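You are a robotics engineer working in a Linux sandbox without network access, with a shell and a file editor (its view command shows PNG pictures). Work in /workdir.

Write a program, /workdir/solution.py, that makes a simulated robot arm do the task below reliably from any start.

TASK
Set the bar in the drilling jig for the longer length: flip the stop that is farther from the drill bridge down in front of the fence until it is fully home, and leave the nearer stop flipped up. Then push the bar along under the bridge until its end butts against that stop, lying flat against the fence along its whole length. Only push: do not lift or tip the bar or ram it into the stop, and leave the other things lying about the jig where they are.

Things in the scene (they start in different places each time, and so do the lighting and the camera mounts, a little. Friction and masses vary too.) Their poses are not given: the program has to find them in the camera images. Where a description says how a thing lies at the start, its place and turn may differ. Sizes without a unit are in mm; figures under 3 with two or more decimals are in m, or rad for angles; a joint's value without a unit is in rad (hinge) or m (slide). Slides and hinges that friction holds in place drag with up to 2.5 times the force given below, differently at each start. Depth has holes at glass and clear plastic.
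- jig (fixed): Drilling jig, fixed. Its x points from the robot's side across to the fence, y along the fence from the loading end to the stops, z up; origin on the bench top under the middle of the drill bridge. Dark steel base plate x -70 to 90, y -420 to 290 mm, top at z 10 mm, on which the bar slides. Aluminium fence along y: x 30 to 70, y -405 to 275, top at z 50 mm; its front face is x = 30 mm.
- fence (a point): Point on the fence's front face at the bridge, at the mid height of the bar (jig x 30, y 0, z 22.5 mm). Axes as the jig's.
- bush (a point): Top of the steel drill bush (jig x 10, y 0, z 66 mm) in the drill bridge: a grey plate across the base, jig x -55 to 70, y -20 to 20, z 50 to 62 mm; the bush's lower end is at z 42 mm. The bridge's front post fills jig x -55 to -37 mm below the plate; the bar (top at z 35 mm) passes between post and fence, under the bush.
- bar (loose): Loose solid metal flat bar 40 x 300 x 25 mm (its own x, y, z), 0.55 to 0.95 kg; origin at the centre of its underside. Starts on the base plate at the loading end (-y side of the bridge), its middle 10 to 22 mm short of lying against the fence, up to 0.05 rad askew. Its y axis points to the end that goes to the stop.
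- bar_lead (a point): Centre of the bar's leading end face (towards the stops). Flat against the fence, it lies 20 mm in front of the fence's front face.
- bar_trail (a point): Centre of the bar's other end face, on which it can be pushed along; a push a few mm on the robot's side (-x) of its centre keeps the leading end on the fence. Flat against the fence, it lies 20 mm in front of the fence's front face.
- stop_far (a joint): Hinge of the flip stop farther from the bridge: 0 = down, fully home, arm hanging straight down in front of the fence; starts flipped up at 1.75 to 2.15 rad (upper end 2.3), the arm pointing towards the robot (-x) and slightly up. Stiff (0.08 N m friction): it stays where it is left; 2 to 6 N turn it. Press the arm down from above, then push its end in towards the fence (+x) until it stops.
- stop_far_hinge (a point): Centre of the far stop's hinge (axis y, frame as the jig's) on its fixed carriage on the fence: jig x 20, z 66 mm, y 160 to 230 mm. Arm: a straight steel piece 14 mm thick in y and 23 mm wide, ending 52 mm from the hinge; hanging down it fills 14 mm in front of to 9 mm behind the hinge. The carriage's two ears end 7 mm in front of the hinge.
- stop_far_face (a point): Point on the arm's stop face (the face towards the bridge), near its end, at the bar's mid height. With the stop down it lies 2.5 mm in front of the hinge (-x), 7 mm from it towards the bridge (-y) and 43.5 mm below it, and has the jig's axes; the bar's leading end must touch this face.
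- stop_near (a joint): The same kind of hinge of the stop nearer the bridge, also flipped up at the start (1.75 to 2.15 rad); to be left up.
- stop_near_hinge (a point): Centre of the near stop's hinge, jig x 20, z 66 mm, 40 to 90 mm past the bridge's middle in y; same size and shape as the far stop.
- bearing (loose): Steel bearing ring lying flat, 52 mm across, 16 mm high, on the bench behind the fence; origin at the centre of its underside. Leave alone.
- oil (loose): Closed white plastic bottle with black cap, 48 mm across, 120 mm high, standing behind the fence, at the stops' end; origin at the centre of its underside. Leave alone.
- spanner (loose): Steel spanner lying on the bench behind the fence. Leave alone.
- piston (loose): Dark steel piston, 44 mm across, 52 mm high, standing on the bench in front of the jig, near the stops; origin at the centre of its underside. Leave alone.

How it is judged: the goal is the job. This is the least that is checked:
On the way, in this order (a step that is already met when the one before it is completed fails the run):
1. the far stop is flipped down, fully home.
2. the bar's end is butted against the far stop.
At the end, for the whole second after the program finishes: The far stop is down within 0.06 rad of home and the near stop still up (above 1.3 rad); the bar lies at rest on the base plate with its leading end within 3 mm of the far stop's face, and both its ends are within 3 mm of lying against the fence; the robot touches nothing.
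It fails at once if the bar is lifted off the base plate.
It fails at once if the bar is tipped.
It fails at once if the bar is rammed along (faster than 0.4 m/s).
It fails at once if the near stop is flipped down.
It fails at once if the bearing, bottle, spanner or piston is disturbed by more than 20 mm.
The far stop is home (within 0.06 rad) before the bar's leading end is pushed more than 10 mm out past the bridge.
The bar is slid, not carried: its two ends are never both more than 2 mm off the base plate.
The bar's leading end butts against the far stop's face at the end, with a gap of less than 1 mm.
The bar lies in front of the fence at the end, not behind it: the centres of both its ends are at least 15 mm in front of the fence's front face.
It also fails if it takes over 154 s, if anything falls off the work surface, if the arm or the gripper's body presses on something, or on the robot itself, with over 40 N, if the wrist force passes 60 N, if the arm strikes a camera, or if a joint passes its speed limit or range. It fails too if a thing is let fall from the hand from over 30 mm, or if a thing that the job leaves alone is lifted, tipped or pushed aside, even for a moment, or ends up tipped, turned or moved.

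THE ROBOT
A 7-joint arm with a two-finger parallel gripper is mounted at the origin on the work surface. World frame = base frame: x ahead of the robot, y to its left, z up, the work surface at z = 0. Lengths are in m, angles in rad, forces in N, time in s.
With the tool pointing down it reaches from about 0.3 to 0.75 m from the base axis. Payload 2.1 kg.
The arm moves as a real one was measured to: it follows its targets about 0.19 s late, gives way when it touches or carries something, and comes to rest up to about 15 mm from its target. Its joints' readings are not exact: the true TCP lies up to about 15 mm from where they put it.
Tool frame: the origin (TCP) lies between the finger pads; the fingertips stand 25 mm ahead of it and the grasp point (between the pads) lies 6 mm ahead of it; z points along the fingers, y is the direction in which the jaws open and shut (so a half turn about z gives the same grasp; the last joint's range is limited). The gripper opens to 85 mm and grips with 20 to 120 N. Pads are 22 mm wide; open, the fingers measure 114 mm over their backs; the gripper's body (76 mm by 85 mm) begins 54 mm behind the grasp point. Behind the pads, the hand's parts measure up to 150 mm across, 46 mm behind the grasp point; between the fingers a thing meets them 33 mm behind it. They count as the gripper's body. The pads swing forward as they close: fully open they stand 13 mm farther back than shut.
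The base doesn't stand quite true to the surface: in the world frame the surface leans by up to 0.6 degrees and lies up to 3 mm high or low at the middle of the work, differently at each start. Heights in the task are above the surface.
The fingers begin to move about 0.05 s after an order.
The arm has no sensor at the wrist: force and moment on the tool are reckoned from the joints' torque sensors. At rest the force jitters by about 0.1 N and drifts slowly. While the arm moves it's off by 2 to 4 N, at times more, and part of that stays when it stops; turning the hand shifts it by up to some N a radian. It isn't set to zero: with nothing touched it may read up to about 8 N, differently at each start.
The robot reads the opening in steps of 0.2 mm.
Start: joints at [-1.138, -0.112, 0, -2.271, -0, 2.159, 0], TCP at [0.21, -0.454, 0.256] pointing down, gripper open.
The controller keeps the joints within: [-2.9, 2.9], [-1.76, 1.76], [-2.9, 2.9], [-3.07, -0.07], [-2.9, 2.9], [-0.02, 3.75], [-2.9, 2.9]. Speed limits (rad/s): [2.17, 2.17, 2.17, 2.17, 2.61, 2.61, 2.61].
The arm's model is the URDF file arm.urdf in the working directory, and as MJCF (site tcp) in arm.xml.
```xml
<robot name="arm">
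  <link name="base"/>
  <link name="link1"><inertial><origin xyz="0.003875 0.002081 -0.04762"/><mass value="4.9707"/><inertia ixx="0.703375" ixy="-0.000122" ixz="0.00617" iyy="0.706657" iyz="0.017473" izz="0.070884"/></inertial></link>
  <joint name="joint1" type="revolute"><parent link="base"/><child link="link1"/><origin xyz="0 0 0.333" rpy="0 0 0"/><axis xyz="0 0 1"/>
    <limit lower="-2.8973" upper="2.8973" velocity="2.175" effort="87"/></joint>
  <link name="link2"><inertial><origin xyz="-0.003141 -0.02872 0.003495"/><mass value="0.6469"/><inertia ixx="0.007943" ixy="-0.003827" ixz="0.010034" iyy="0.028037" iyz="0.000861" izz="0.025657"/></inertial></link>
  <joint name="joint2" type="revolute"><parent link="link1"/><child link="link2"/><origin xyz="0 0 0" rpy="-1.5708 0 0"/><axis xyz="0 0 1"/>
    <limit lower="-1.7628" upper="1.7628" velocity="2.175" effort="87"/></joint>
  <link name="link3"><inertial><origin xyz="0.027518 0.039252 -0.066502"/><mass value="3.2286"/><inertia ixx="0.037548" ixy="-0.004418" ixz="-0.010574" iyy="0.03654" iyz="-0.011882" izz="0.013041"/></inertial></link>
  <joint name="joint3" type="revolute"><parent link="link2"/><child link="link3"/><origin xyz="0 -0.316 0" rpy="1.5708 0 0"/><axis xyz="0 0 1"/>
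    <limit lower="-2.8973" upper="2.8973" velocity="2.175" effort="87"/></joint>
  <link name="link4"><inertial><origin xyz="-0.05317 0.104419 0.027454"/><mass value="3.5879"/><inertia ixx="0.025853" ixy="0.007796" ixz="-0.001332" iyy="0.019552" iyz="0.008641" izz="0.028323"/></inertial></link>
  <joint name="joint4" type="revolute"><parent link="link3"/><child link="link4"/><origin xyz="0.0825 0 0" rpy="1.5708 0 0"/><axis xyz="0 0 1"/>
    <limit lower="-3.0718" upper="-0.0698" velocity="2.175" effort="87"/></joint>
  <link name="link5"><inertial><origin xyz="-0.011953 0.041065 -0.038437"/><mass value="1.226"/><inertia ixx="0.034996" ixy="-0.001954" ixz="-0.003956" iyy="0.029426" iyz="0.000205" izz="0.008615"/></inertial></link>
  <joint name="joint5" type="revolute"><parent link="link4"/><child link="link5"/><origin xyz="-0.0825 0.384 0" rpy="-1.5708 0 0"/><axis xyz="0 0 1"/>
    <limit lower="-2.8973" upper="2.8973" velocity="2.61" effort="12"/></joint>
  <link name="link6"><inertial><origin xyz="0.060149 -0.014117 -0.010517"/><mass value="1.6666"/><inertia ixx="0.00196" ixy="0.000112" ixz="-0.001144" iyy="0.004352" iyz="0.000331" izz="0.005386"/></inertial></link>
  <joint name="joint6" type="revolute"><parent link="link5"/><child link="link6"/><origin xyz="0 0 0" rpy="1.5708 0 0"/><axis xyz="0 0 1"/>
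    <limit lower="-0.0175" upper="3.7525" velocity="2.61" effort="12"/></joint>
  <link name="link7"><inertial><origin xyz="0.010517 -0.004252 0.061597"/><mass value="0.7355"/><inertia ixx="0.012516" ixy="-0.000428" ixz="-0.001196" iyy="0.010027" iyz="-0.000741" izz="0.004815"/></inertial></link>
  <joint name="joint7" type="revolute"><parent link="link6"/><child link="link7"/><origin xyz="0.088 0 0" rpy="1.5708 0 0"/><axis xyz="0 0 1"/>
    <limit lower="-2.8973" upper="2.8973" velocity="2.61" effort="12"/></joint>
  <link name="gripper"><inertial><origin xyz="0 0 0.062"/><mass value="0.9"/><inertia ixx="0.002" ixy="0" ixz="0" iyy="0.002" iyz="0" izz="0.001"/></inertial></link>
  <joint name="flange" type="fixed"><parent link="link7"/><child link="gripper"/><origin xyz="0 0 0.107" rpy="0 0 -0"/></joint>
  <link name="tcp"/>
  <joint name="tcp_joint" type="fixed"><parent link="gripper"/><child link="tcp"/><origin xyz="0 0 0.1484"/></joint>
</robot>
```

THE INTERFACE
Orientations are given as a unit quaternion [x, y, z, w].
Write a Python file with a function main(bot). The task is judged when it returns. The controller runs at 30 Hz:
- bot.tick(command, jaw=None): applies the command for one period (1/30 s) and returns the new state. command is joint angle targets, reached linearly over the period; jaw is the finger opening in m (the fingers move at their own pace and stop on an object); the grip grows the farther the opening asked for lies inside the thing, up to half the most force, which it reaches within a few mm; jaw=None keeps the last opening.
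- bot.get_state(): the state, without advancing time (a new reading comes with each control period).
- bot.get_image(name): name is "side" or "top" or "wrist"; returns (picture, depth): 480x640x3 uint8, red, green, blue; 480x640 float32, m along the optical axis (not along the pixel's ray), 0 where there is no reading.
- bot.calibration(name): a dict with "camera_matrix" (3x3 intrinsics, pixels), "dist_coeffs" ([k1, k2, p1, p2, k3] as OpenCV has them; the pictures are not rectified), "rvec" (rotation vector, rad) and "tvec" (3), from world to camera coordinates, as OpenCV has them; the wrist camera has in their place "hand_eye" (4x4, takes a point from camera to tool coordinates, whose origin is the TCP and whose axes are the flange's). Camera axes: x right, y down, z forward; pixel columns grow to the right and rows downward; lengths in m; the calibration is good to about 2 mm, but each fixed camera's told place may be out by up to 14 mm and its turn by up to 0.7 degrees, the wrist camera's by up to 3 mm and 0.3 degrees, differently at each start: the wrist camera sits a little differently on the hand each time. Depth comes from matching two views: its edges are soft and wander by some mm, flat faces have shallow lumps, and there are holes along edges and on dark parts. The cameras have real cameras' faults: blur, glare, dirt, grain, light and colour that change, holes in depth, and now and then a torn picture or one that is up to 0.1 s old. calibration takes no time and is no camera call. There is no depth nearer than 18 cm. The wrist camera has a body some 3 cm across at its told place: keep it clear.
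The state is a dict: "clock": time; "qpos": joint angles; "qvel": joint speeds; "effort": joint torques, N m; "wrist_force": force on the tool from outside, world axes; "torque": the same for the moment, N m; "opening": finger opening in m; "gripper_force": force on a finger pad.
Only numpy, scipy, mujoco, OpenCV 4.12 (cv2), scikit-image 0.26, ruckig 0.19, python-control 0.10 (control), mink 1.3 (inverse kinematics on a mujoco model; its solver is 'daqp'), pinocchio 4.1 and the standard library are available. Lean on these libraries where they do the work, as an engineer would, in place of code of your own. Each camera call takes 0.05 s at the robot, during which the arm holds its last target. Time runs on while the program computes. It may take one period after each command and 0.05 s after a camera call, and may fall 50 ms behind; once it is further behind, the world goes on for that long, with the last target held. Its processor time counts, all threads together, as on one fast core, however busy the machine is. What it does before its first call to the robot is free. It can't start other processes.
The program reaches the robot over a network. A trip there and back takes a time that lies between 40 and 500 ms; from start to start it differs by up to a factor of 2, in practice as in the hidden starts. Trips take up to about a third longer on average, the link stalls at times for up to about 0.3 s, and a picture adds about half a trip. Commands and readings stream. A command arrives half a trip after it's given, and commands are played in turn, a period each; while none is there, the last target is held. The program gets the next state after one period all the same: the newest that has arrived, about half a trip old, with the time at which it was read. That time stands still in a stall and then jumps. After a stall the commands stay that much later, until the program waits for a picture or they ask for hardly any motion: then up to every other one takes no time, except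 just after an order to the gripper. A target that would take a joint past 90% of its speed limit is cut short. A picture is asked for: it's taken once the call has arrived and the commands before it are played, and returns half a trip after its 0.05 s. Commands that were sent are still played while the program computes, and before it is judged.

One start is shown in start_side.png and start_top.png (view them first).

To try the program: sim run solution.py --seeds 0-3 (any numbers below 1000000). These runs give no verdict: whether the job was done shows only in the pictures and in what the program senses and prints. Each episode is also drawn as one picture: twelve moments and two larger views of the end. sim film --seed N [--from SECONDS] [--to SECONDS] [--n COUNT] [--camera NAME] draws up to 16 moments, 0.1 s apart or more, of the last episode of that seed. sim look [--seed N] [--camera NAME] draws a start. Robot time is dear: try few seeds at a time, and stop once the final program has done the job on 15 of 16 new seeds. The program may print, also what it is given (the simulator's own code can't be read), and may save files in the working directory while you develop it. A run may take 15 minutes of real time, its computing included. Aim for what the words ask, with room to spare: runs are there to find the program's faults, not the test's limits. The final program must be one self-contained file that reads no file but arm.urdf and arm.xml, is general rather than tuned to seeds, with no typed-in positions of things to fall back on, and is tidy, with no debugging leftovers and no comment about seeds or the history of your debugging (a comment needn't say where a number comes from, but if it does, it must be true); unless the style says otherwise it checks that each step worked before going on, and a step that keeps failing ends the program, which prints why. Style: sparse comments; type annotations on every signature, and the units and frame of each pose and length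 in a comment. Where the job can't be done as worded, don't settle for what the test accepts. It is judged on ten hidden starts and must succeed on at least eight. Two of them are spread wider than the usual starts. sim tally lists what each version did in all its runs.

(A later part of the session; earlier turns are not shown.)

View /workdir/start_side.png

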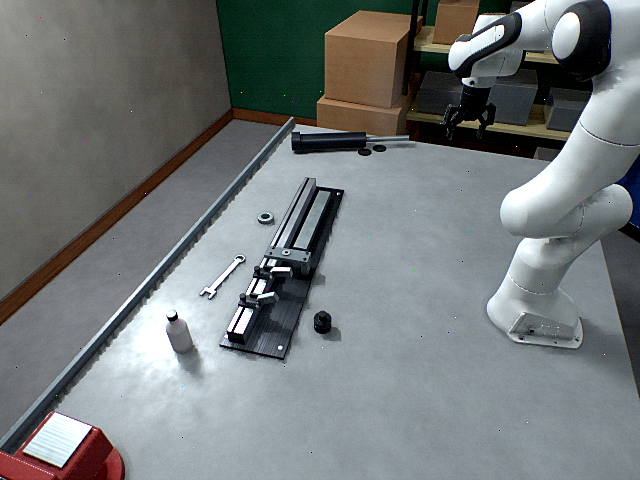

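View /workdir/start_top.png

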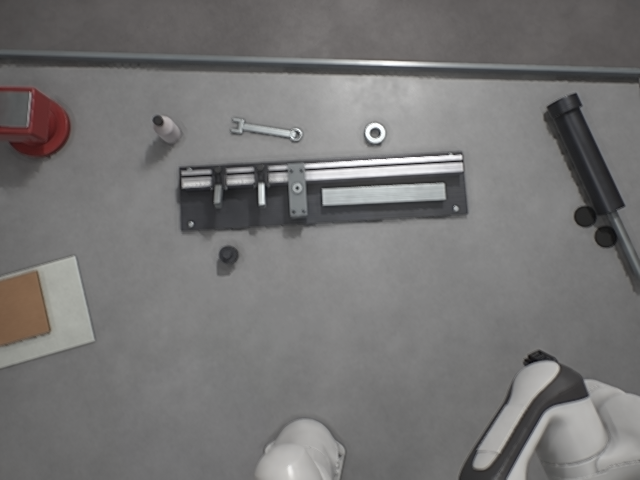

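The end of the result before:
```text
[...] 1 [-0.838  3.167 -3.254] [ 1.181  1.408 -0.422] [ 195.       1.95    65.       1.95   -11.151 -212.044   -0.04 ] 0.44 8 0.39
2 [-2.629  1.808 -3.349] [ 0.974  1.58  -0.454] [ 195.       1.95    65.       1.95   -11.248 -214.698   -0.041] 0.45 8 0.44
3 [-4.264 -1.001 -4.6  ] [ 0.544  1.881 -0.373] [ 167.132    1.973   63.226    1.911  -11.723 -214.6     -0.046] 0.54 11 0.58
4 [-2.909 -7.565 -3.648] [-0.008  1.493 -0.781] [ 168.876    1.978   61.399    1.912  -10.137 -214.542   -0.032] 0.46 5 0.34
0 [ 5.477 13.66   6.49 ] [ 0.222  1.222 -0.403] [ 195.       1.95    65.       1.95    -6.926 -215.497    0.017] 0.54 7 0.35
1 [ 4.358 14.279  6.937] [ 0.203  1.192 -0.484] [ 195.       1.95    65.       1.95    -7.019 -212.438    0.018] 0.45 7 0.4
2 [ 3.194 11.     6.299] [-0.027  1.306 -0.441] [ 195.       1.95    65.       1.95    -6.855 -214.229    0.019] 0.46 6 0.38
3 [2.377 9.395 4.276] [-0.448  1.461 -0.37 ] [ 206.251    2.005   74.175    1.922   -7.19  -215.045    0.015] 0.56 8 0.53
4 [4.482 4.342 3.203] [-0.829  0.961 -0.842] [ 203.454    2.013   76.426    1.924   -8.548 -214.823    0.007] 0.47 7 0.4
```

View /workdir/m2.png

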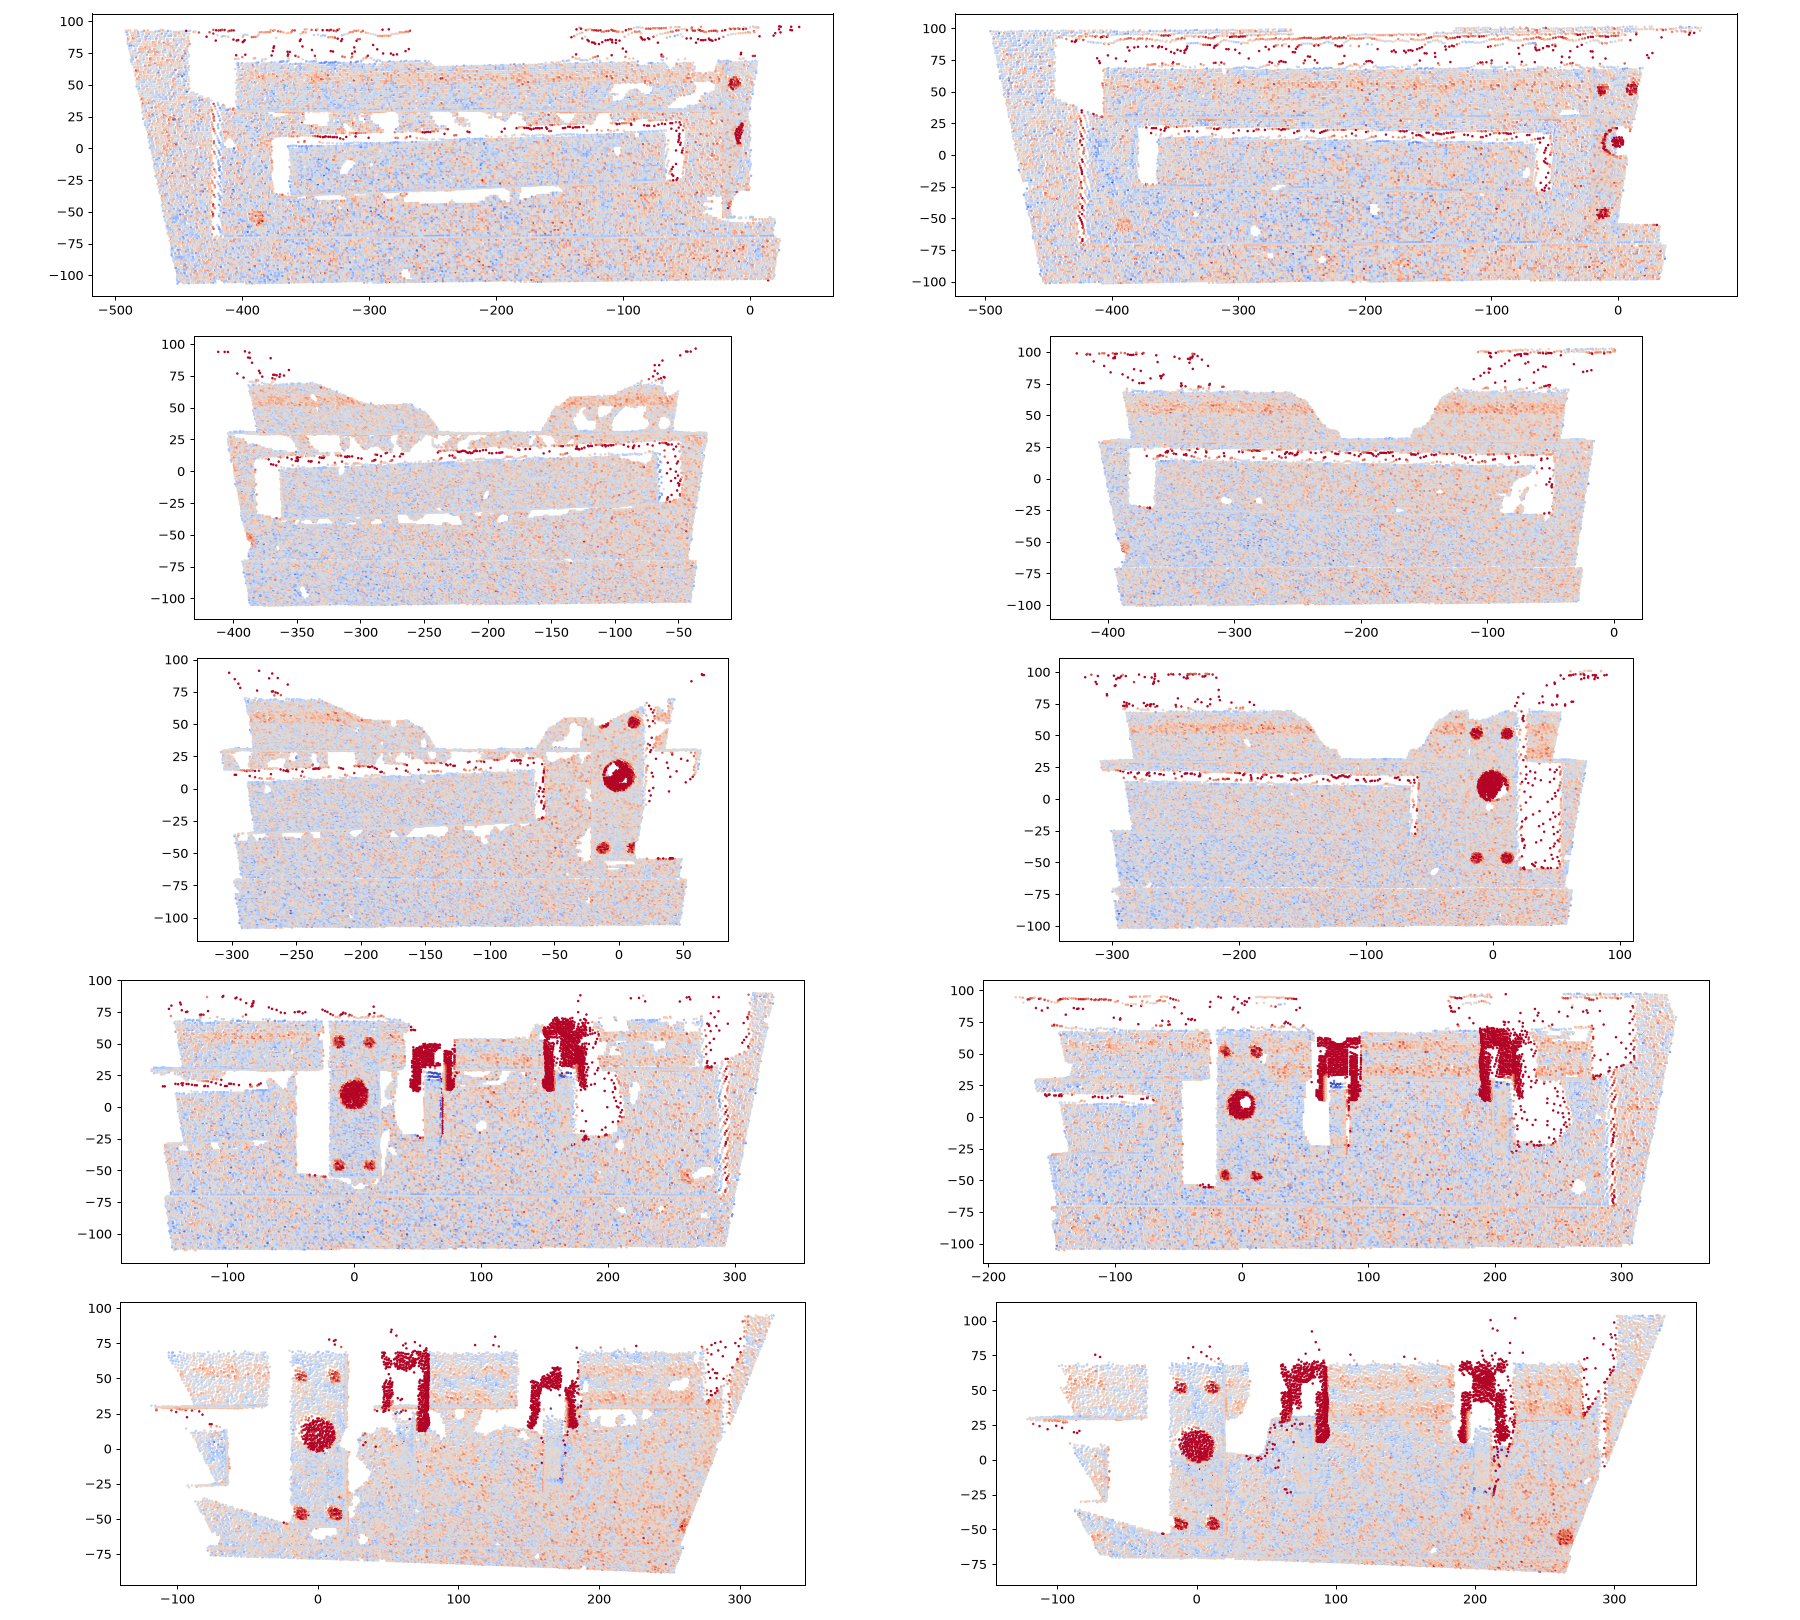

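```bash
cd /workdir; cat > solution.py <<'E'
"""Flip the jig's far stop down, then push the bar along the fence until it butts against it.

Lengths are in mm, angles in rad and forces in N; the robot's metres are converted at its interface.
Poses are 4x4 matrices. Jig frame: x across to the fence, y along it to the stops, z up, origin on
the bench under the bridge. Tip frame: the tool's axes, origin at the middle of the shut fingertips.
"""
from __future__ import annotations

from collections import deque
from typing import Any, NamedTuple, Sequence

import cv2
import mink
import mujoco
import numpy as np
import ruckig
from numpy.typing import ArrayLike
from scipy.optimize import least_squares
from scipy.spatial.transform import Rotation, Slerp

Array = np.ndarray
Box = tuple[tuple[float, float, float], tuple[float, float, float]]  # low and high corner, mm

DT = 1 / 30  # s
MM_PER_M = 1000.0
TRIES = 3

# Jig frame, mm.
PLATE: Box = ((-70, -420, -50), (90, 290, 10))
FENCE: Box = ((30, -405, 0), (70, 275, 50))
BRIDGE: Box = ((-55, -20, 50), (70, 20, 62))
POST: Box = ((-55, -20, 0), (-37, 20, 55))
FENCE_X = 30.0
HINGE_X, HINGE_Z = 20.0, 66.0
FAR_RANGE, NEAR_RANGE = (160.0, 230.0), (40.0, 90.0)  # hinge y
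# From the hinge with the stop down, mm.
ARM_FRONT, ARM_HALF_THICKNESS = 14.0, 7.0
STOP_ARM: Box = ((-ARM_FRONT, -ARM_HALF_THICKNESS, -52), (9, ARM_HALF_THICKNESS, 7))
# From the bench under the bar's middle, along the bar's axes, mm.
BAR_HALF_WIDTH, BAR_HALF_LENGTH = 20.0, 150.0
BAR: Box = ((-BAR_HALF_WIDTH, -BAR_HALF_LENGTH, 0), (BAR_HALF_WIDTH, BAR_HALF_LENGTH, 35))

# Tool frame, mm.
TIP_AHEAD, TIP_HALF_WIDTH, TIP_HALF_THICKNESS = 25.0, 11.0, 7.0

TRAVEL_SPEED, APPROACH_SPEED, SLIDE_SPEED, PRESS_SPEED = 250.0, 60.0, 30.0, 9.0  # mm/s
SEAT_FORCE, BUTT_FORCE, JAM_FORCE = 13.0, 16.0, 22.0  # N
OVERTRAVEL = 35.0  # mm aimed past a contact, since the arm gives way
CLEAR_Z = 145.0  # mm, jig frame: tip height that clears the raised stops

HOME_TOLERANCE, STILL_UP = 0.04, 1.5  # rad
FENCE_TOLERANCE, BUTT_TOLERANCE = 1.5, 3.0  # mm, as the camera measures them


class StepFailed(Exception):
    """A step did not work and cannot be put right."""


def pose(rotation: Array, position: ArrayLike) -> Array:
    matrix = np.eye(4)
    matrix[:3, :3], matrix[:3, 3] = rotation, position
    return matrix


def transform(matrix: Array, points: Array) -> Array:
    return points @ matrix[:3, :3].T + matrix[:3, 3]


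def scaled(matrix: Array, factor: float) -> Array:
    return pose(matrix[:3, :3], matrix[:3, 3] * factor)


def hand(to_fence: float = 0.0, to_stops: float = 0.0, turn: float = 0.0) -> Array:
    """Tool rotation in the jig frame: pointing down, jaws along y, then turned and slanted (rad)."""
    return Rotation.from_euler("zyx", [turn, -to_fence, to_stops]).as_matrix() @ np.diag([1.0, -1.0, -1.0])


# Slanted so that only the fingertip's edge touches; at the stops the hand leans clear of the near one.
STOP_HAND = hand(to_fence=0.40, to_stops=-0.17)
SIDE_HAND = hand(to_fence=0.20)
END_HAND = hand(to_stops=0.20, turn=0.25)


# ---------------------------------------------------------------- perception


class Layout(NamedTuple):
    """The jig's movable parts: positions in the jig frame (mm), angles in rad."""

    far_y: float
    far_angle: float
    near_y: float
    near_angle: float
    bar_x: float
    bar_y: float
    bar_yaw: float

    def fence_gap(self, along: float) -> float:
        """Gap (mm) between bar and fence, `along` mm from the bar's middle towards its leading end."""
        return FENCE_X - BAR_HALF_WIDTH - self.bar_x + along * np.sin(self.bar_yaw)

    @property
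    def lead_gap(self) -> float:
        return self.fence_gap(BAR_HALF_LENGTH)

    @property
    def trail_gap(self) -> float:
        return self.fence_gap(-BAR_HALF_LENGTH)

    @property
    def stop_gap(self) -> float:
        return self.far_y - ARM_HALF_THICKNESS - self.bar_y - BAR_HALF_LENGTH


def point_cloud(depth: Array, calibration: dict[str, Any], step: int, max_jump: float) -> Array:
    """Camera-frame points (mm) of every `step`-th pixel, except where depth jumps by `max_jump` mm."""
    depth = depth * MM_PER_M
    kernel = np.ones((3, 3), np.uint8)
    jump = cv2.dilate(depth, kernel) - cv2.erode(np.where(depth > 0, depth, np.inf), kernel)
    rows, columns = (step * i for i in np.nonzero(((depth > 0) & (jump < max_jump))[::step, ::step]))
    if not len(rows):
        return np.empty((0, 3))
    pixels = np.column_stack([columns, rows]).astype(np.float32)[:, None]
    rays = cv2.undistortPoints(pixels, calibration["camera_matrix"], calibration["dist_coeffs"])[:, 0]
    return np.column_stack([rays, np.ones(len(rays))]) * depth[rows, columns, None]


def match_jig(points: Array) -> tuple[float, Array]:
    """Match the jig's heights to world points (mm); gives the correlation and its world pose (mm)."""
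    cell, corner, shape = 4.0, np.array([200.0, -700.0]), (190, 350)  # world grid over the reach, mm
    cells = np.floor((points[:, :2] - corner) / cell).astype(int)
    keep = np.all((cells >= 0) & (cells < shape), axis=1) & (np.abs(points[:, 2]) < 150)
    points, cells = points[keep], cells[keep]
    if len(points) < 1000:
        return 0.0, np.eye(4)

    basis = np.column_stack([points[:, :2], np.ones(len(points))])
    height = points[:, 2] - np.median(points[:, 2])
    for band in (20, 10, 6, 5):
        on_bench = np.abs(height) < band
        bench = np.linalg.lstsq(basis[on_bench], points[on_bench, 2], rcond=None)[0]
        height = points[:, 2] - basis @ bench
    heights = np.zeros(shape, np.float32)
    np.maximum.at(heights, tuple(cells.T), np.clip(height, 0, BRIDGE[1][2]))

    reach = np.array([45, 110])  # cells from the template's corner to the jig's origin
    across, along = cell * np.mgrid[-reach[0]:reach[0], -reach[1]:80]
    matches = []
    for yaw in np.arange(-0.45, 0.45, 0.01):
        x, y = np.cos(yaw) * across + np.sin(yaw) * along, np.cos(yaw) * along - np.sin(yaw) * across
        template = np.zeros(x.shape, np.float32)
        for low, high in (PLATE, FENCE, BRIDGE):
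            template[(x > low[0]) & (x < high[0]) & (y > low[1]) & (y < high[1])] = high[2]
        _, score, _, place = cv2.minMaxLoc(cv2.matchTemplate(heights, template, cv2.TM_CCOEFF_NORMED))
        matches.append((score, yaw, place[::-1]))
    score, yaw, place = max(matches)
    x, y = corner + cell * (place + reach + 0.5)
    return score, pose(Rotation.from_euler("z", yaw).as_matrix(), [x, y, bench @ [x, y, 1]])


def find_jig(bot: Any) -> Array:
    """Rough world pose (mm) of the jig from the fixed cameras."""
    for name in ("top", "top", "side"):
        calibration = bot.calibration(name)
        world_in_camera = pose(cv2.Rodrigues(calibration["rvec"])[0], calibration["tvec"] * MM_PER_M)
        points = point_cloud(bot.get_image(name)[1], calibration, step=1, max_jump=np.inf)
        score, jig = match_jig(transform(np.linalg.inv(world_in_camera), points))
        if score > 0.6:
            return jig
    raise StepFailed("the jig was not found in the fixed cameras' pictures")


def box_distance(x: Array, y: Array, z: Array, box: Box) -> Array:
    """Signed distance (mm) of points from a box in the same frame."""
    a, b, c = (np.maximum(low - v, v - high) for v, low, high in zip((x, y, z), *box))
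    outside = np.sqrt(np.maximum(a, 0) ** 2 + np.maximum(b, 0) ** 2 + np.maximum(c, 0) ** 2)
    return outside + np.minimum(np.maximum(np.maximum(a, b), c), 0)


def part_distances(points: Array, layout: Layout) -> Array:
    """Signed distances (mm) of jig-frame points from: far stop, near stop, bar, fixed parts, bench."""
    x, y, z = np.ascontiguousarray(points.T)
    distances = []
    for hinge_y, angle in ((layout.far_y, layout.far_angle), (layout.near_y, layout.near_angle)):
        cos, sin, dx, dz = np.cos(angle), np.sin(angle), x - HINGE_X, z - HINGE_Z
        distances.append(box_distance(cos * dx - sin * dz, y - hinge_y, sin * dx + cos * dz, STOP_ARM))
    cos, sin, dx, dy = np.cos(layout.bar_yaw), np.sin(layout.bar_yaw), x - layout.bar_x, y - layout.bar_y
    distances.append(box_distance(cos * dx + sin * dy, cos * dy - sin * dx, z, BAR))
    distances += [box_distance(x, y, z, box) for box in (PLATE, FENCE, BRIDGE, POST)]
    return np.array(distances + [z])


class ModelFit:
    """Fits the jig's shape to a point cloud that lies roughly in the jig frame (mm)."""

    NAMES = ("x", "y", "z", "roll", "pitch", "yaw") + Layout._fields
    # Weak pull towards the previous values, per mm or rad, which holds whatever is out of view.
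    PRIOR = np.array([0.1, 0.1, 0.1, 5, 5, 5, 0.1, 2, 0.1, 2, 0.1, 0.1, 10])

    def __init__(self, points: Array, layout: Layout) -> None:
        self.points = points
        self.centre = points.mean(axis=0)
        self.values = np.concatenate([np.zeros(6), layout])

    @property
    def layout(self) -> Layout:
        return Layout(*self.values[6:])

    def correction(self, values: Array) -> Array:
        """Pose (mm) that takes the cloud into the true jig frame."""
        rotation = Rotation.from_rotvec(values[3:6]).as_matrix()
        return pose(rotation, self.centre + values[:3] - rotation @ self.centre)

    def distances(self, values: Array, points: Array) -> Array:
        return part_distances(transform(self.correction(values), points), Layout(*values[6:]))

    def sample(self, count: int) -> Array:
        """Points mostly from the raised parts, without the carriages, which the model lacks."""
        x, y, z = transform(self.correction(self.values), self.points).T
        by_stop = np.minimum(np.abs(y - self.layout.far_y), np.abs(y - self.layout.near_y)) < 20
        on_carriage = by_stop & (x > 10) & (z > 52)
        raised = z > PLATE[1][2] + 3
        groups = (self.points[raised & ~on_carriage], 0.75), (self.points[~raised], 0.25)
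        return np.vstack([group[::1 + int(len(group) / (share * count))] for group, share in groups])

    def scan(self, name: str, candidates: Array) -> None:
        index, points, costs = self.NAMES.index(name), self.sample(3000), []
        for self.values[index] in candidates:
            costs.append(np.minimum(np.abs(self.distances(self.values, points).min(axis=0)), 10).mean())
        self.values[index] = candidates[np.argmin(costs)]

    def refine(self, count: int, noise: float) -> None:
        points, start = self.sample(count), self.values.copy()

        def residuals(values: Array) -> Array:
            return np.concatenate([self.distances(values, points).min(axis=0), (values - start) * self.PRIOR])

        self.values = least_squares(
            residuals, start, loss="cauchy", f_scale=noise, x_scale=1 / self.PRIOR, ftol=1e-5, max_nfev=20
        ).x

    def support(self) -> tuple[float, dict[str, int]]:
        """Share of the points that the model explains, and the number on each movable part."""
        distances = self.distances(self.values, self.points)
        explained = np.abs(distances.min(axis=0)) < 2
        counts = np.bincount(distances.argmin(axis=0)[explained], minlength=3)
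        return explained.mean(), dict(zip(("far stop", "near stop", "bar"), counts))


# -------------------------------------------------------------------- motion


class Arm:
    """Moves the shut fingertips along world-frame paths (mm), trimming away what the arm gives."""

    TRIM_GAIN = 1.0  # 1/s
    TRIM_LIMIT = 25.0  # mm
    LAG = 1.1  # s, covers the network's and the arm's delay
    TURN_RADIUS = 250.0  # mm of path that one rad of turning counts as

    def __init__(self, bot: Any, model: mujoco.MjModel) -> None:
        self.bot = bot
        self.state = bot.get_state()
        self.commanded = mink.Configuration(model, self.state["qpos"])
        self.sensed = mink.Configuration(model)
        self.reach = mink.FrameTask("tcp", "site", position_cost=1.0, orientation_cost=0.3)
        self.elbow = mink.PostureTask(model, cost=np.array([0, 0, 0.01, 0, 0, 0, 0]))
        self.elbow.set_target(self.state["qpos"])
        self.tip_in_tool = pose(np.eye(3), [0, 0, TIP_AHEAD])
        self.target = self.tip()
        self.trim = np.zeros(3)
        self.recent = deque([self.target[:3, 3]], maxlen=round(self.LAG / DT))
        self.forces = deque([self.state["wrist_force"]], maxlen=5)

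    def tool(self) -> Array:
        """World pose (mm) of the TCP by the joint readings."""
        self.sensed.update(self.state["qpos"])
        return scaled(self.sensed.get_transform_frame_to_world("tcp", "site").as_matrix(), MM_PER_M)

    def tip(self) -> Array:
        """World pose (mm) of the fingertips by the joint readings."""
        return self.tool() @ self.tip_in_tool

    def force(self) -> Array:
        """Smoothed force on the tool (N, world axes), not zeroed."""
        return np.mean(self.forces, axis=0)

    def step(self, target: Array) -> None:
        """Aim the tip at a world pose (mm) for one period."""
        self.target = target
        self.recent.append(target[:3, 3])
        tool = pose(target[:3, :3], target[:3, 3] + self.trim) @ np.linalg.inv(self.tip_in_tool)
        self.reach.set_target(mink.SE3.from_matrix(scaled(tool, 1 / MM_PER_M)))
        for _ in range(2):
            velocity = mink.solve_ik(self.commanded, [self.reach, self.elbow], DT, "daqp", damping=1e-6)
            self.commanded.integrate_inplace(velocity, DT)
        self.state = self.bot.tick(self.commanded.q.copy(), jaw=0.0)
        self.forces.append(self.state["wrist_force"])

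    def adjust_trim(self, push_axis: Array | None = None) -> float:
        """Integrate the tip's error (mm, returned) from the recent path, but not along a push."""
        errors = np.array(self.recent) - self.tip()[:3, 3]
        error = errors[np.argmin(np.linalg.norm(errors, axis=1))]
        if push_axis is not None:
            error = error - push_axis * (error @ push_axis)
        self.trim = np.clip(self.trim + self.TRIM_GAIN * DT * error, -self.TRIM_LIMIT, self.TRIM_LIMIT)
        return float(np.linalg.norm(error))

    def hold(self, seconds: float) -> None:
        for _ in range(round(seconds / DT)):
            self.step(self.target)

    def settle(self) -> None:
        """Wait in free space until the tip has reached its target."""
        for tick in range(round(3.0 / DT)):
            self.step(self.target)
            if self.adjust_trim() < 1.5 and tick >= self.recent.maxlen:
                return

    def path(self, waypoints: Sequence[Array], speed: float) -> list[Array]:
        """World poses (mm), one per period, from the present target through the waypoints."""
        poses = np.array([self.target, *waypoints])
        positions, rotations = poses[:, :3, 3], Rotation.from_matrix(poses[:, :3, :3])
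        turns = (rotations[1:] * rotations[:-1].inv()).magnitude()
        lengths = np.maximum(np.linalg.norm(np.diff(positions, axis=0), axis=1), self.TURN_RADIUS * turns)
        knots = np.concatenate([[0], np.cumsum(lengths + 1e-6)])

        request, profile = ruckig.InputParameter(1), ruckig.Trajectory(1)
        request.current_position, request.target_position = [0.0], [knots[-1]]
        request.max_velocity, request.max_acceleration, request.max_jerk = [speed], [400.0], [2000.0]
        ruckig.Ruckig(1).calculate(request, profile)
        times = np.minimum(np.arange(DT, profile.duration + 2 * DT, DT), profile.duration)
        progress = np.clip([profile.at_time(t)[0][0] for t in times], 0, knots[-1])
        places = np.column_stack([np.interp(progress, knots, axis) for axis in positions.T])
        return [pose(r, p) for r, p in zip(Slerp(knots, rotations)(progress).as_matrix(), places)]

    def move(self, waypoints: Sequence[Array], speed: float, zero: Array | None = None,
             limit: float = JAM_FORCE, push_axis: Array | None = None) -> bool:
        """Follow world poses (mm). Given the force reading `zero`, stop and return True at `limit` N."""
        for target in self.path(waypoints, speed):
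            self.step(target)
            self.adjust_trim(push_axis)
            if zero is not None:
                load = zero - self.force()
                against = np.linalg.norm(load) if push_axis is None else load @ push_axis
                if against > limit or np.linalg.norm(load) > limit + 10:
                    return True
        return False


# ----------------------------------------------------------------------- job


class Job:
    """The steps of the task. Each contact is planned from a wrist picture taken right above it."""

    def __init__(self, bot: Any, model: mujoco.MjModel) -> None:
        self.bot = bot
        self.arm = Arm(bot, model)
        self.camera = bot.calibration("wrist")
        # World pose (mm) of the jig, shifted at each look to cancel the joint readings' local error.
        self.jig = find_jig(bot)
        self.camera_turn = np.eye(3)  # error in the camera's world rotation found at the last look
        # Middles of the stated ranges, only as the centre of the first search.
        self.layout = Layout(np.mean(FAR_RANGE), 1.95, np.mean(NEAR_RANGE), 1.95, -6.0, -200.0, 0.0)

    def at(self, rotation: Array, position: ArrayLike) -> Array:
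        """World pose of a tip pose given in the jig frame (mm)."""
        return self.jig @ pose(rotation, position)

    def tip(self) -> Array:
        """Position of the tip in the jig frame (mm)."""
        return (np.linalg.inv(self.jig) @ self.arm.tip())[:3, 3]

    def look(self, rotation: Array, position: ArrayLike, parts: Sequence[str],
             searches: Sequence[tuple[str, Array]] = ()) -> None:
        """Put the tip at a jig-frame pose (mm) and update jig and layout; `parts` must be seen."""
        self.arm.move([self.at(rotation, position)], TRAVEL_SPEED)
        for _ in range(TRIES):
            self.arm.hold(0.6)
            depth = self.bot.get_image("wrist")[1]
            self.arm.hold(DT)
            tip = np.linalg.inv(self.jig) @ self.arm.tip()
            tip[:3, :3] = self.camera_turn @ tip[:3, :3]
            camera = tip @ np.linalg.inv(self.arm.tip_in_tool) @ scaled(self.camera["hand_eye"], MM_PER_M)
            points = transform(camera, point_cloud(depth, self.camera, step=2, max_jump=7.0))
            points = points[(points[:, 0] > PLATE[0][0] - 25) & (points[:, 0] < PLATE[1][0])]
            if len(points) < 3000:
                continue
            fit = ModelFit(points, self.layout)
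            for name, candidates in searches:
                fit.scan(name, candidates)
            fit.refine(count=1500, noise=3.0)
            fit.refine(count=5000, noise=0.8)
            explained, counts = fit.support()
            if explained > 0.8 and all(counts[part] >= 40 for part in parts):
                correction = fit.correction(fit.values)
                self.jig[:3, 3] -= self.jig[:3, :3] @ (correction @ tip - tip)[:3, 3]
                self.camera_turn = correction[:3, :3] @ self.camera_turn
                self.layout = fit.layout
                return
        raise StepFailed(f"the wrist camera could not make out the jig with its {' and '.join(parts)}")

    def descend(self, target: Array) -> Array:
        """Come straight down to a world pose (mm); returns the force reading there, touching nothing."""
        above = target.copy()
        above[2, 3] = self.arm.target[2, 3]
        self.arm.move([above], TRAVEL_SPEED)
        if self.arm.move([target], APPROACH_SPEED, self.arm.force(), SEAT_FORCE):
            self.arm.move([above], APPROACH_SPEED)
            raise StepFailed("the fingers met something on their way down")
        self.arm.settle()
        return self.arm.force()

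    def press(self, contact: Array, axis: Array, zero: Array, limit: float) -> bool:
        """Press along a world axis on whatever holds at the world pose `contact` (mm), back off, rise."""
        def beyond(distance: float) -> Array:
            return pose(contact[:3, :3], contact[:3, 3] + distance * axis)

        firm = self.arm.move([beyond(OVERTRAVEL)], PRESS_SPEED, zero, limit, axis)
        self.back_off(axis)
        return firm

    def back_off(self, axis: Array) -> None:
        """Withdraw against the world direction of a push until clear, then rise above the jig."""
        away = self.arm.target.copy()
        away[:3, 3] += axis * ((self.arm.tip() - away)[:3, 3] @ axis - 22.0)
        self.arm.move([away], APPROACH_SPEED, push_axis=axis)
        self.arm.hold(0.3)
        self.arm.move([pose(away[:3, :3], [*away[:2, 3], self.jig[2, 3] + CLEAR_Z])], TRAVEL_SPEED / 2)

    def survey(self) -> None:
        shifts = np.arange(-36.0, 37.0, 3.0)
        self.look(hand(), [0, 110, 220], ["far stop", "near stop"], [
            ("z", shifts), ("x", shifts), ("y", shifts), ("z", shifts), ("x", shifts),
            ("far_y", np.arange(FAR_RANGE[0] - 20, FAR_RANGE[1] + 30, 3.0)),
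            ("near_y", np.arange(NEAR_RANGE[0] - 10, NEAR_RANGE[1] + 30, 3.0)),
        ])

    def on_stop(self, angle: float) -> Array:
        """World pose (mm) of the tip resting on the far stop's arm when that stands at `angle`."""
        lever = np.interp(angle, [0.3, 1.0], [36.0, 40.0])  # mm from the hinge
        along = np.array([-np.sin(angle), 0, -np.cos(angle)])
        normal = np.array([-np.cos(angle), 0, np.sin(angle)])
        contact = np.array([HINGE_X, self.layout.far_y, HINGE_Z]) + lever * along + ARM_FRONT * normal
        # The touching edge passes from the tip's rear to its front as the arm comes down.
        edge = np.interp(angle, [1.0, 1.9], [TIP_HALF_WIDTH, -TIP_HALF_WIDTH])
        return self.at(STOP_HAND, contact - edge * STOP_HAND[:, 0])

    def flip_far_stop(self) -> None:
        def inspect() -> None:
            self.look(STOP_HAND, [-10, self.layout.far_y, CLEAR_Z], ["far stop"],
                      [("far_angle", np.arange(0.0, 2.35, 0.08))])

        inspect()
        across = self.jig[:3, 0]
        for _ in range(TRIES):
            angles = np.linspace(max(self.layout.far_angle, 0.3) + 0.3, 0.2, 20)
            zero = self.descend(self.on_stop(angles[0]))
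            if self.arm.move([self.on_stop(angle) for angle in angles[1:]], 2 * PRESS_SPEED, zero):
                self.back_off(across)
            else:
                self.press(self.on_stop(0.0), across, zero, SEAT_FORCE)
            inspect()
            if abs(self.layout.far_angle) < HOME_TOLERANCE:
                return
        raise StepFailed(f"the far stop will not go home: it stands at {self.layout.far_angle:.2f} rad")

    def press_to_fence(self, rotation: Array, along: float) -> None:
        """Press the bar's side, `along` mm from its middle, until the fence holds it."""
        y, height = self.layout.bar_y + along, 21.0 + TIP_HALF_WIDTH * rotation[2, 0]  # jig frame, mm
        seated = np.array([FENCE_X - 2 * BAR_HALF_WIDTH, y, height]) - TIP_HALF_WIDTH * rotation[:, 0]
        run_up = max(self.layout.fence_gap(along), 0.0) + 15.0
        zero = self.descend(self.at(rotation, seated + [-run_up, 0, 2]))
        self.press(self.at(rotation, seated), self.jig[:3, 0], zero, SEAT_FORCE)

    def behind_bar(self, bar_y: float) -> Array:
        """Jig-frame position (mm) of the tip touching the trailing end of a bar centred at `bar_y`."""
        # Pushing on the robot's side of the bar's centre line steers the leading end onto the fence.
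        contact = np.array([FENCE_X - BAR_HALF_WIDTH - 7.0, bar_y - BAR_HALF_LENGTH, 22.0])
        return contact - END_HAND @ [TIP_HALF_WIDTH, -TIP_HALF_THICKNESS, 0]

    def look_behind_bar(self, bar_y: float) -> None:
        self.look(END_HAND, [*self.behind_bar(bar_y)[:2], 110], ["bar"])

    def butted_y(self) -> float:
        """Jig y (mm) of the bar's middle when it butts against the far stop."""
        return self.layout.far_y - ARM_HALF_THICKNESS - BAR_HALF_LENGTH

    def seat_bar(self) -> None:
        for _ in range(TRIES):
            self.look(SIDE_HAND, [-30, self.layout.bar_y, CLEAR_Z], ["bar"])
            self.press_to_fence(SIDE_HAND, 0.0)
            self.look_behind_bar(self.layout.bar_y)
            if max(self.layout.lead_gap, self.layout.trail_gap) < 2 * FENCE_TOLERANCE:
                return
        raise StepFailed("the bar will not lie against the fence")

    def slide_to_stop(self, butted: Array) -> bool:
        """Push the bar until the tip is held near the world pose `butted` (mm); True if it is held."""
        along = self.jig[:3, 1]
        zero = self.descend(self.at(END_HAND, self.behind_bar(self.layout.bar_y) - [0, 18, 0]))
        nearly = pose(butted[:3, :3], butted[:3, 3] - 10.0 * along)
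        if self.arm.move([nearly], SLIDE_SPEED, zero, BUTT_FORCE, along):
            self.back_off(along)
            return False
        return self.press(butted, along, zero, BUTT_FORCE)

    def inspect_result(self) -> None:
        places = np.arange(self.layout.bar_y - 10, self.butted_y() + 15, 4.0)
        self.look(hand(to_fence=0.2), [0, self.butted_y(), 220], ["far stop", "near stop", "bar"],
                  [("bar_y", places)])
        if self.layout.near_angle < STILL_UP or abs(self.layout.far_angle) > 1.5 * HOME_TOLERANCE:
            raise StepFailed(f"a stop has moved: far {self.layout.far_angle:.2f} rad, "
                             f"near {self.layout.near_angle:.2f} rad")

    def run(self) -> None:
        self.survey()
        self.flip_far_stop()
        self.look(hand(), [0, -200, 220], ["bar"], [
            ("bar_x", np.arange(-30.0, 12.0, 3.0)), ("bar_y", np.arange(-280.0, -140.0, 3.0)),
        ])
        self.look_behind_bar(self.butted_y())
        butted = self.at(END_HAND, self.behind_bar(self.butted_y()))
        self.seat_bar()
        for _ in range(TRIES):
            firm = self.slide_to_stop(butted)
            self.inspect_result()
            found = self.layout
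            if firm and found.stop_gap < BUTT_TOLERANCE and max(found.lead_gap, found.trail_gap) < FENCE_TOLERANCE:
                return
            break
        raise StepFailed("the bar is not seated")


def main(bot: Any) -> None:
    try:
        job = Job(bot, mujoco.MjModel.from_xml_path("arm.xml"))
        job.run()
    except StepFailed as reason:
        print(f"Stopped: {reason}.")
        return
    found = job.layout
    print(f"Done. Far stop {found.far_angle:.3f} rad, near stop {found.near_angle:.2f} rad; gaps to the "
          f"fence {found.lead_gap:.1f} and {found.trail_gap:.1f} mm, to the stop {found.stop_gap:.1f} mm.")
E
cat > hooks.py <<'E'

import pickle, time as _time
np.set_printoptions(suppress=True,precision=2,linewidth=170)
_L={'log':[],'looks':[],'ev':[]}; _J=[None]
_step=Arm.step
def _s(self,t):
    _step(self,t)
    j=_J[0]
    if j is not None:
        I=np.linalg.inv(j.jig)
        _L['log'].append((self.state['clock'],*(I@t)[:3,3],*(I@self.tip())[:3,3],*(I[:3,:3]@self.state['wrist_force']),*(I[:3,:3]@self.trim),self.state['opening']))
Arm.step=_s
_sup=ModelFit.support
def _su(self):
    r=_sup(self); print('   fit',round(r[0],3),[int(x) for x in r[1].values()],self.values[:3],np.degrees(self.values[3:6])); return r
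ModelFit.support=_su
_mj=match_jig
def match_jig(p):
    r=_mj(p); print('coarse',round(r[0],3),r[1][:3,3],round(np.arctan2(r[1][1,0],r[1][0,0]),2)); return r
_look=Job.look
def _lk(self,*a,**k):
    _J[0]=self
    _look(self,*a,**k); l=self.layout
    print(f"{self.arm.state['clock']:.1f} look far {l.far_y:.1f} {l.far_angle:.3f} near {l.near_y:.1f} {l.near_angle:.2f} bar_y {l.bar_y:.1f} gaps lead {l.lead_gap:.2f} trail {l.trail_gap:.2f} stop {l.stop_gap:.2f}")
Job.look=_lk
_bo=Job.back_off
def _b(self,axis):
    print(f"{self.arm.state['clock']:.1f} back_off tip",self.tip(),'target',(np.linalg.inv(self.jig)@self.arm.target)[:3,3]); _bo(self,axis)
Job.back_off=_b
class _Bot:
    def __init__(s,b): s.b=b
    def __getattr__(s,n): return getattr(s.b,n)
    def get_image(s,n):
        r=s.b.get_image(n); j=_J[0]
        _L['looks'].append((n,r,None if j is None else (j.jig.copy(),j.camera_turn.copy(),tuple(j.layout),s.b.get_state()['qpos']))); return r
_main=main
def main(bot):
    try:
        _main(_Bot(bot))
        j=_J[0]; _L['cal']=j.camera
        if CLOSE:
            for y in (j.layout.far_y-7,j.layout.bar_y-150):
                j.arm.move([j.at(hand(),[100,y+25,140])],TRAVEL_SPEED); j.arm.settle(); j.arm.hold(.4); j.bot.get_image('wrist')
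    finally:
        f=f'data/r{_time.time_ns()}.pkl'; pickle.dump(_L,open(f,'wb')); print(f)
CLOSE=False
E
cat > plot.py <<'E'
import pickle,sys,glob,numpy as np,matplotlib; matplotlib.use('Agg'); import matplotlib.pyplot as plt
f=sys.argv[1] if len(sys.argv)>1 else sorted(glob.glob('data/r*'))[-1]
L=np.array(pickle.load(open(f,'rb'))['log']); t=L[:,0]
fig,ax=plt.subplots(5,1,figsize=(22,18),sharex=True)
for i in range(3): ax[i].plot(t,L[:,1+i]);ax[i].plot(t,L[:,4+i])
ax[0].set_ylim(-70,40);ax[2].set_ylim(5,60);ax[3].plot(t,L[:,7:10]);ax[4].plot(t,L[:,10:13])
for a in ax:a.grid()
plt.tight_layout();plt.savefig('m2.png',dpi=85)
E
cat solution.py hooks.py > dev.py; sim run dev.py --seeds 2; python plot.py
```

```text
seed 2: ran (84.14 s, 0.53 s of it while the program computed)
  peaks (forces smoothed over 0.04 s; joint_speed as a share of its limit): {'wrist_N': 19.88, 'joint_speed': 0.47}
  printed:
    coarse 0.862 [514.    46.     9.98] -0.1
       fit 0.937 [611, 420, 1577] [-3.19  6.15  4.81] [-0.48  1.51 -0.34]
    5.8 look far 206.2 2.003 near 75.6 1.92 bar_y -214.9 gaps lead 18.63 trail 17.96 stop 264.08
       fit 0.954 [688, 1034, 0] [ 2.39 -6.54 -1.09] [-0.39 -0.47 -0.46]
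    8.6 look far 206.9 2.016 near 76.4 1.92 bar_y -214.9 gaps lead 18.63 trail 17.96 stop 264.84
    22.5 back_off tip [ -2.99 205.23  23.34] target [ 30.87 206.22  25.78]
       fit 0.954 [432, 874, 46] [ 0.41  0.09 -0.03] [-0.02 -0.04 -0.02]
    27.7 look far 207.1 -0.002 near 76.8 1.92 bar_y -214.7 gaps lead 22.40 trail 9.99 stop 264.83
       fit 0.988 [0, 0, 5138] [ 0.61 13.52  3.03] [1.12 0.21 0.45]
    31.8 look far 207.1 -0.002 near 76.8 1.92 bar_y -213.3 gaps lead 19.44 trail 13.86 stop 263.43
       fit 0.978 [0, 0, 9320] [-1.95 -1.12  0.9 ] [ 0.03  0.04 -0.05]
    34.7 look far 207.1 -0.002 near 76.8 1.92 bar_y -212.8 gaps lead 19.58 trail 14.14 stop 262.92
       fit 0.996 [0, 0, 9949] [ 1.44  1.25 -1.11] [ 0.04 -0.08 -0.07]
    37.5 look far 207.1 -0.002 near 76.8 1.92 bar_y -212.2 gaps lead 19.66 trail 14.45 stop 262.27
    49.7 back_off tip [ -19.39 -212.29   22.82] target [   5.03 -212.17   21.27]
       fit 0.996 [0, 0, 4778] [4.   4.9  2.56] [ 0.46 -0.44  0.12]
    55.7 look far 207.1 -0.002 near 76.8 1.92 bar_y -211.8 gaps lead -0.19 trail -0.05 stop 261.91
    76.1 back_off tip [  -0.04 -104.51   20.39] target [ -1.45 -68.96  21.82]
       fit 0.945 [438, 473, 4643] [ -7.26 -10.89  -4.56] [-1.2   0.69 -0.11]
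    82.3 look far 198.5 -1.273 near 79.0 1.92 bar_y 53.1 gaps lead 0.15 trail 4.29 stop -11.56
    Stopped: a stop has moved: far -1.27 rad, near 1.92 rad.
    data/r1799215754625573783.pkl
seed 2 drawn, picture: /workdir/pics/film_5_2.png
1 run
```

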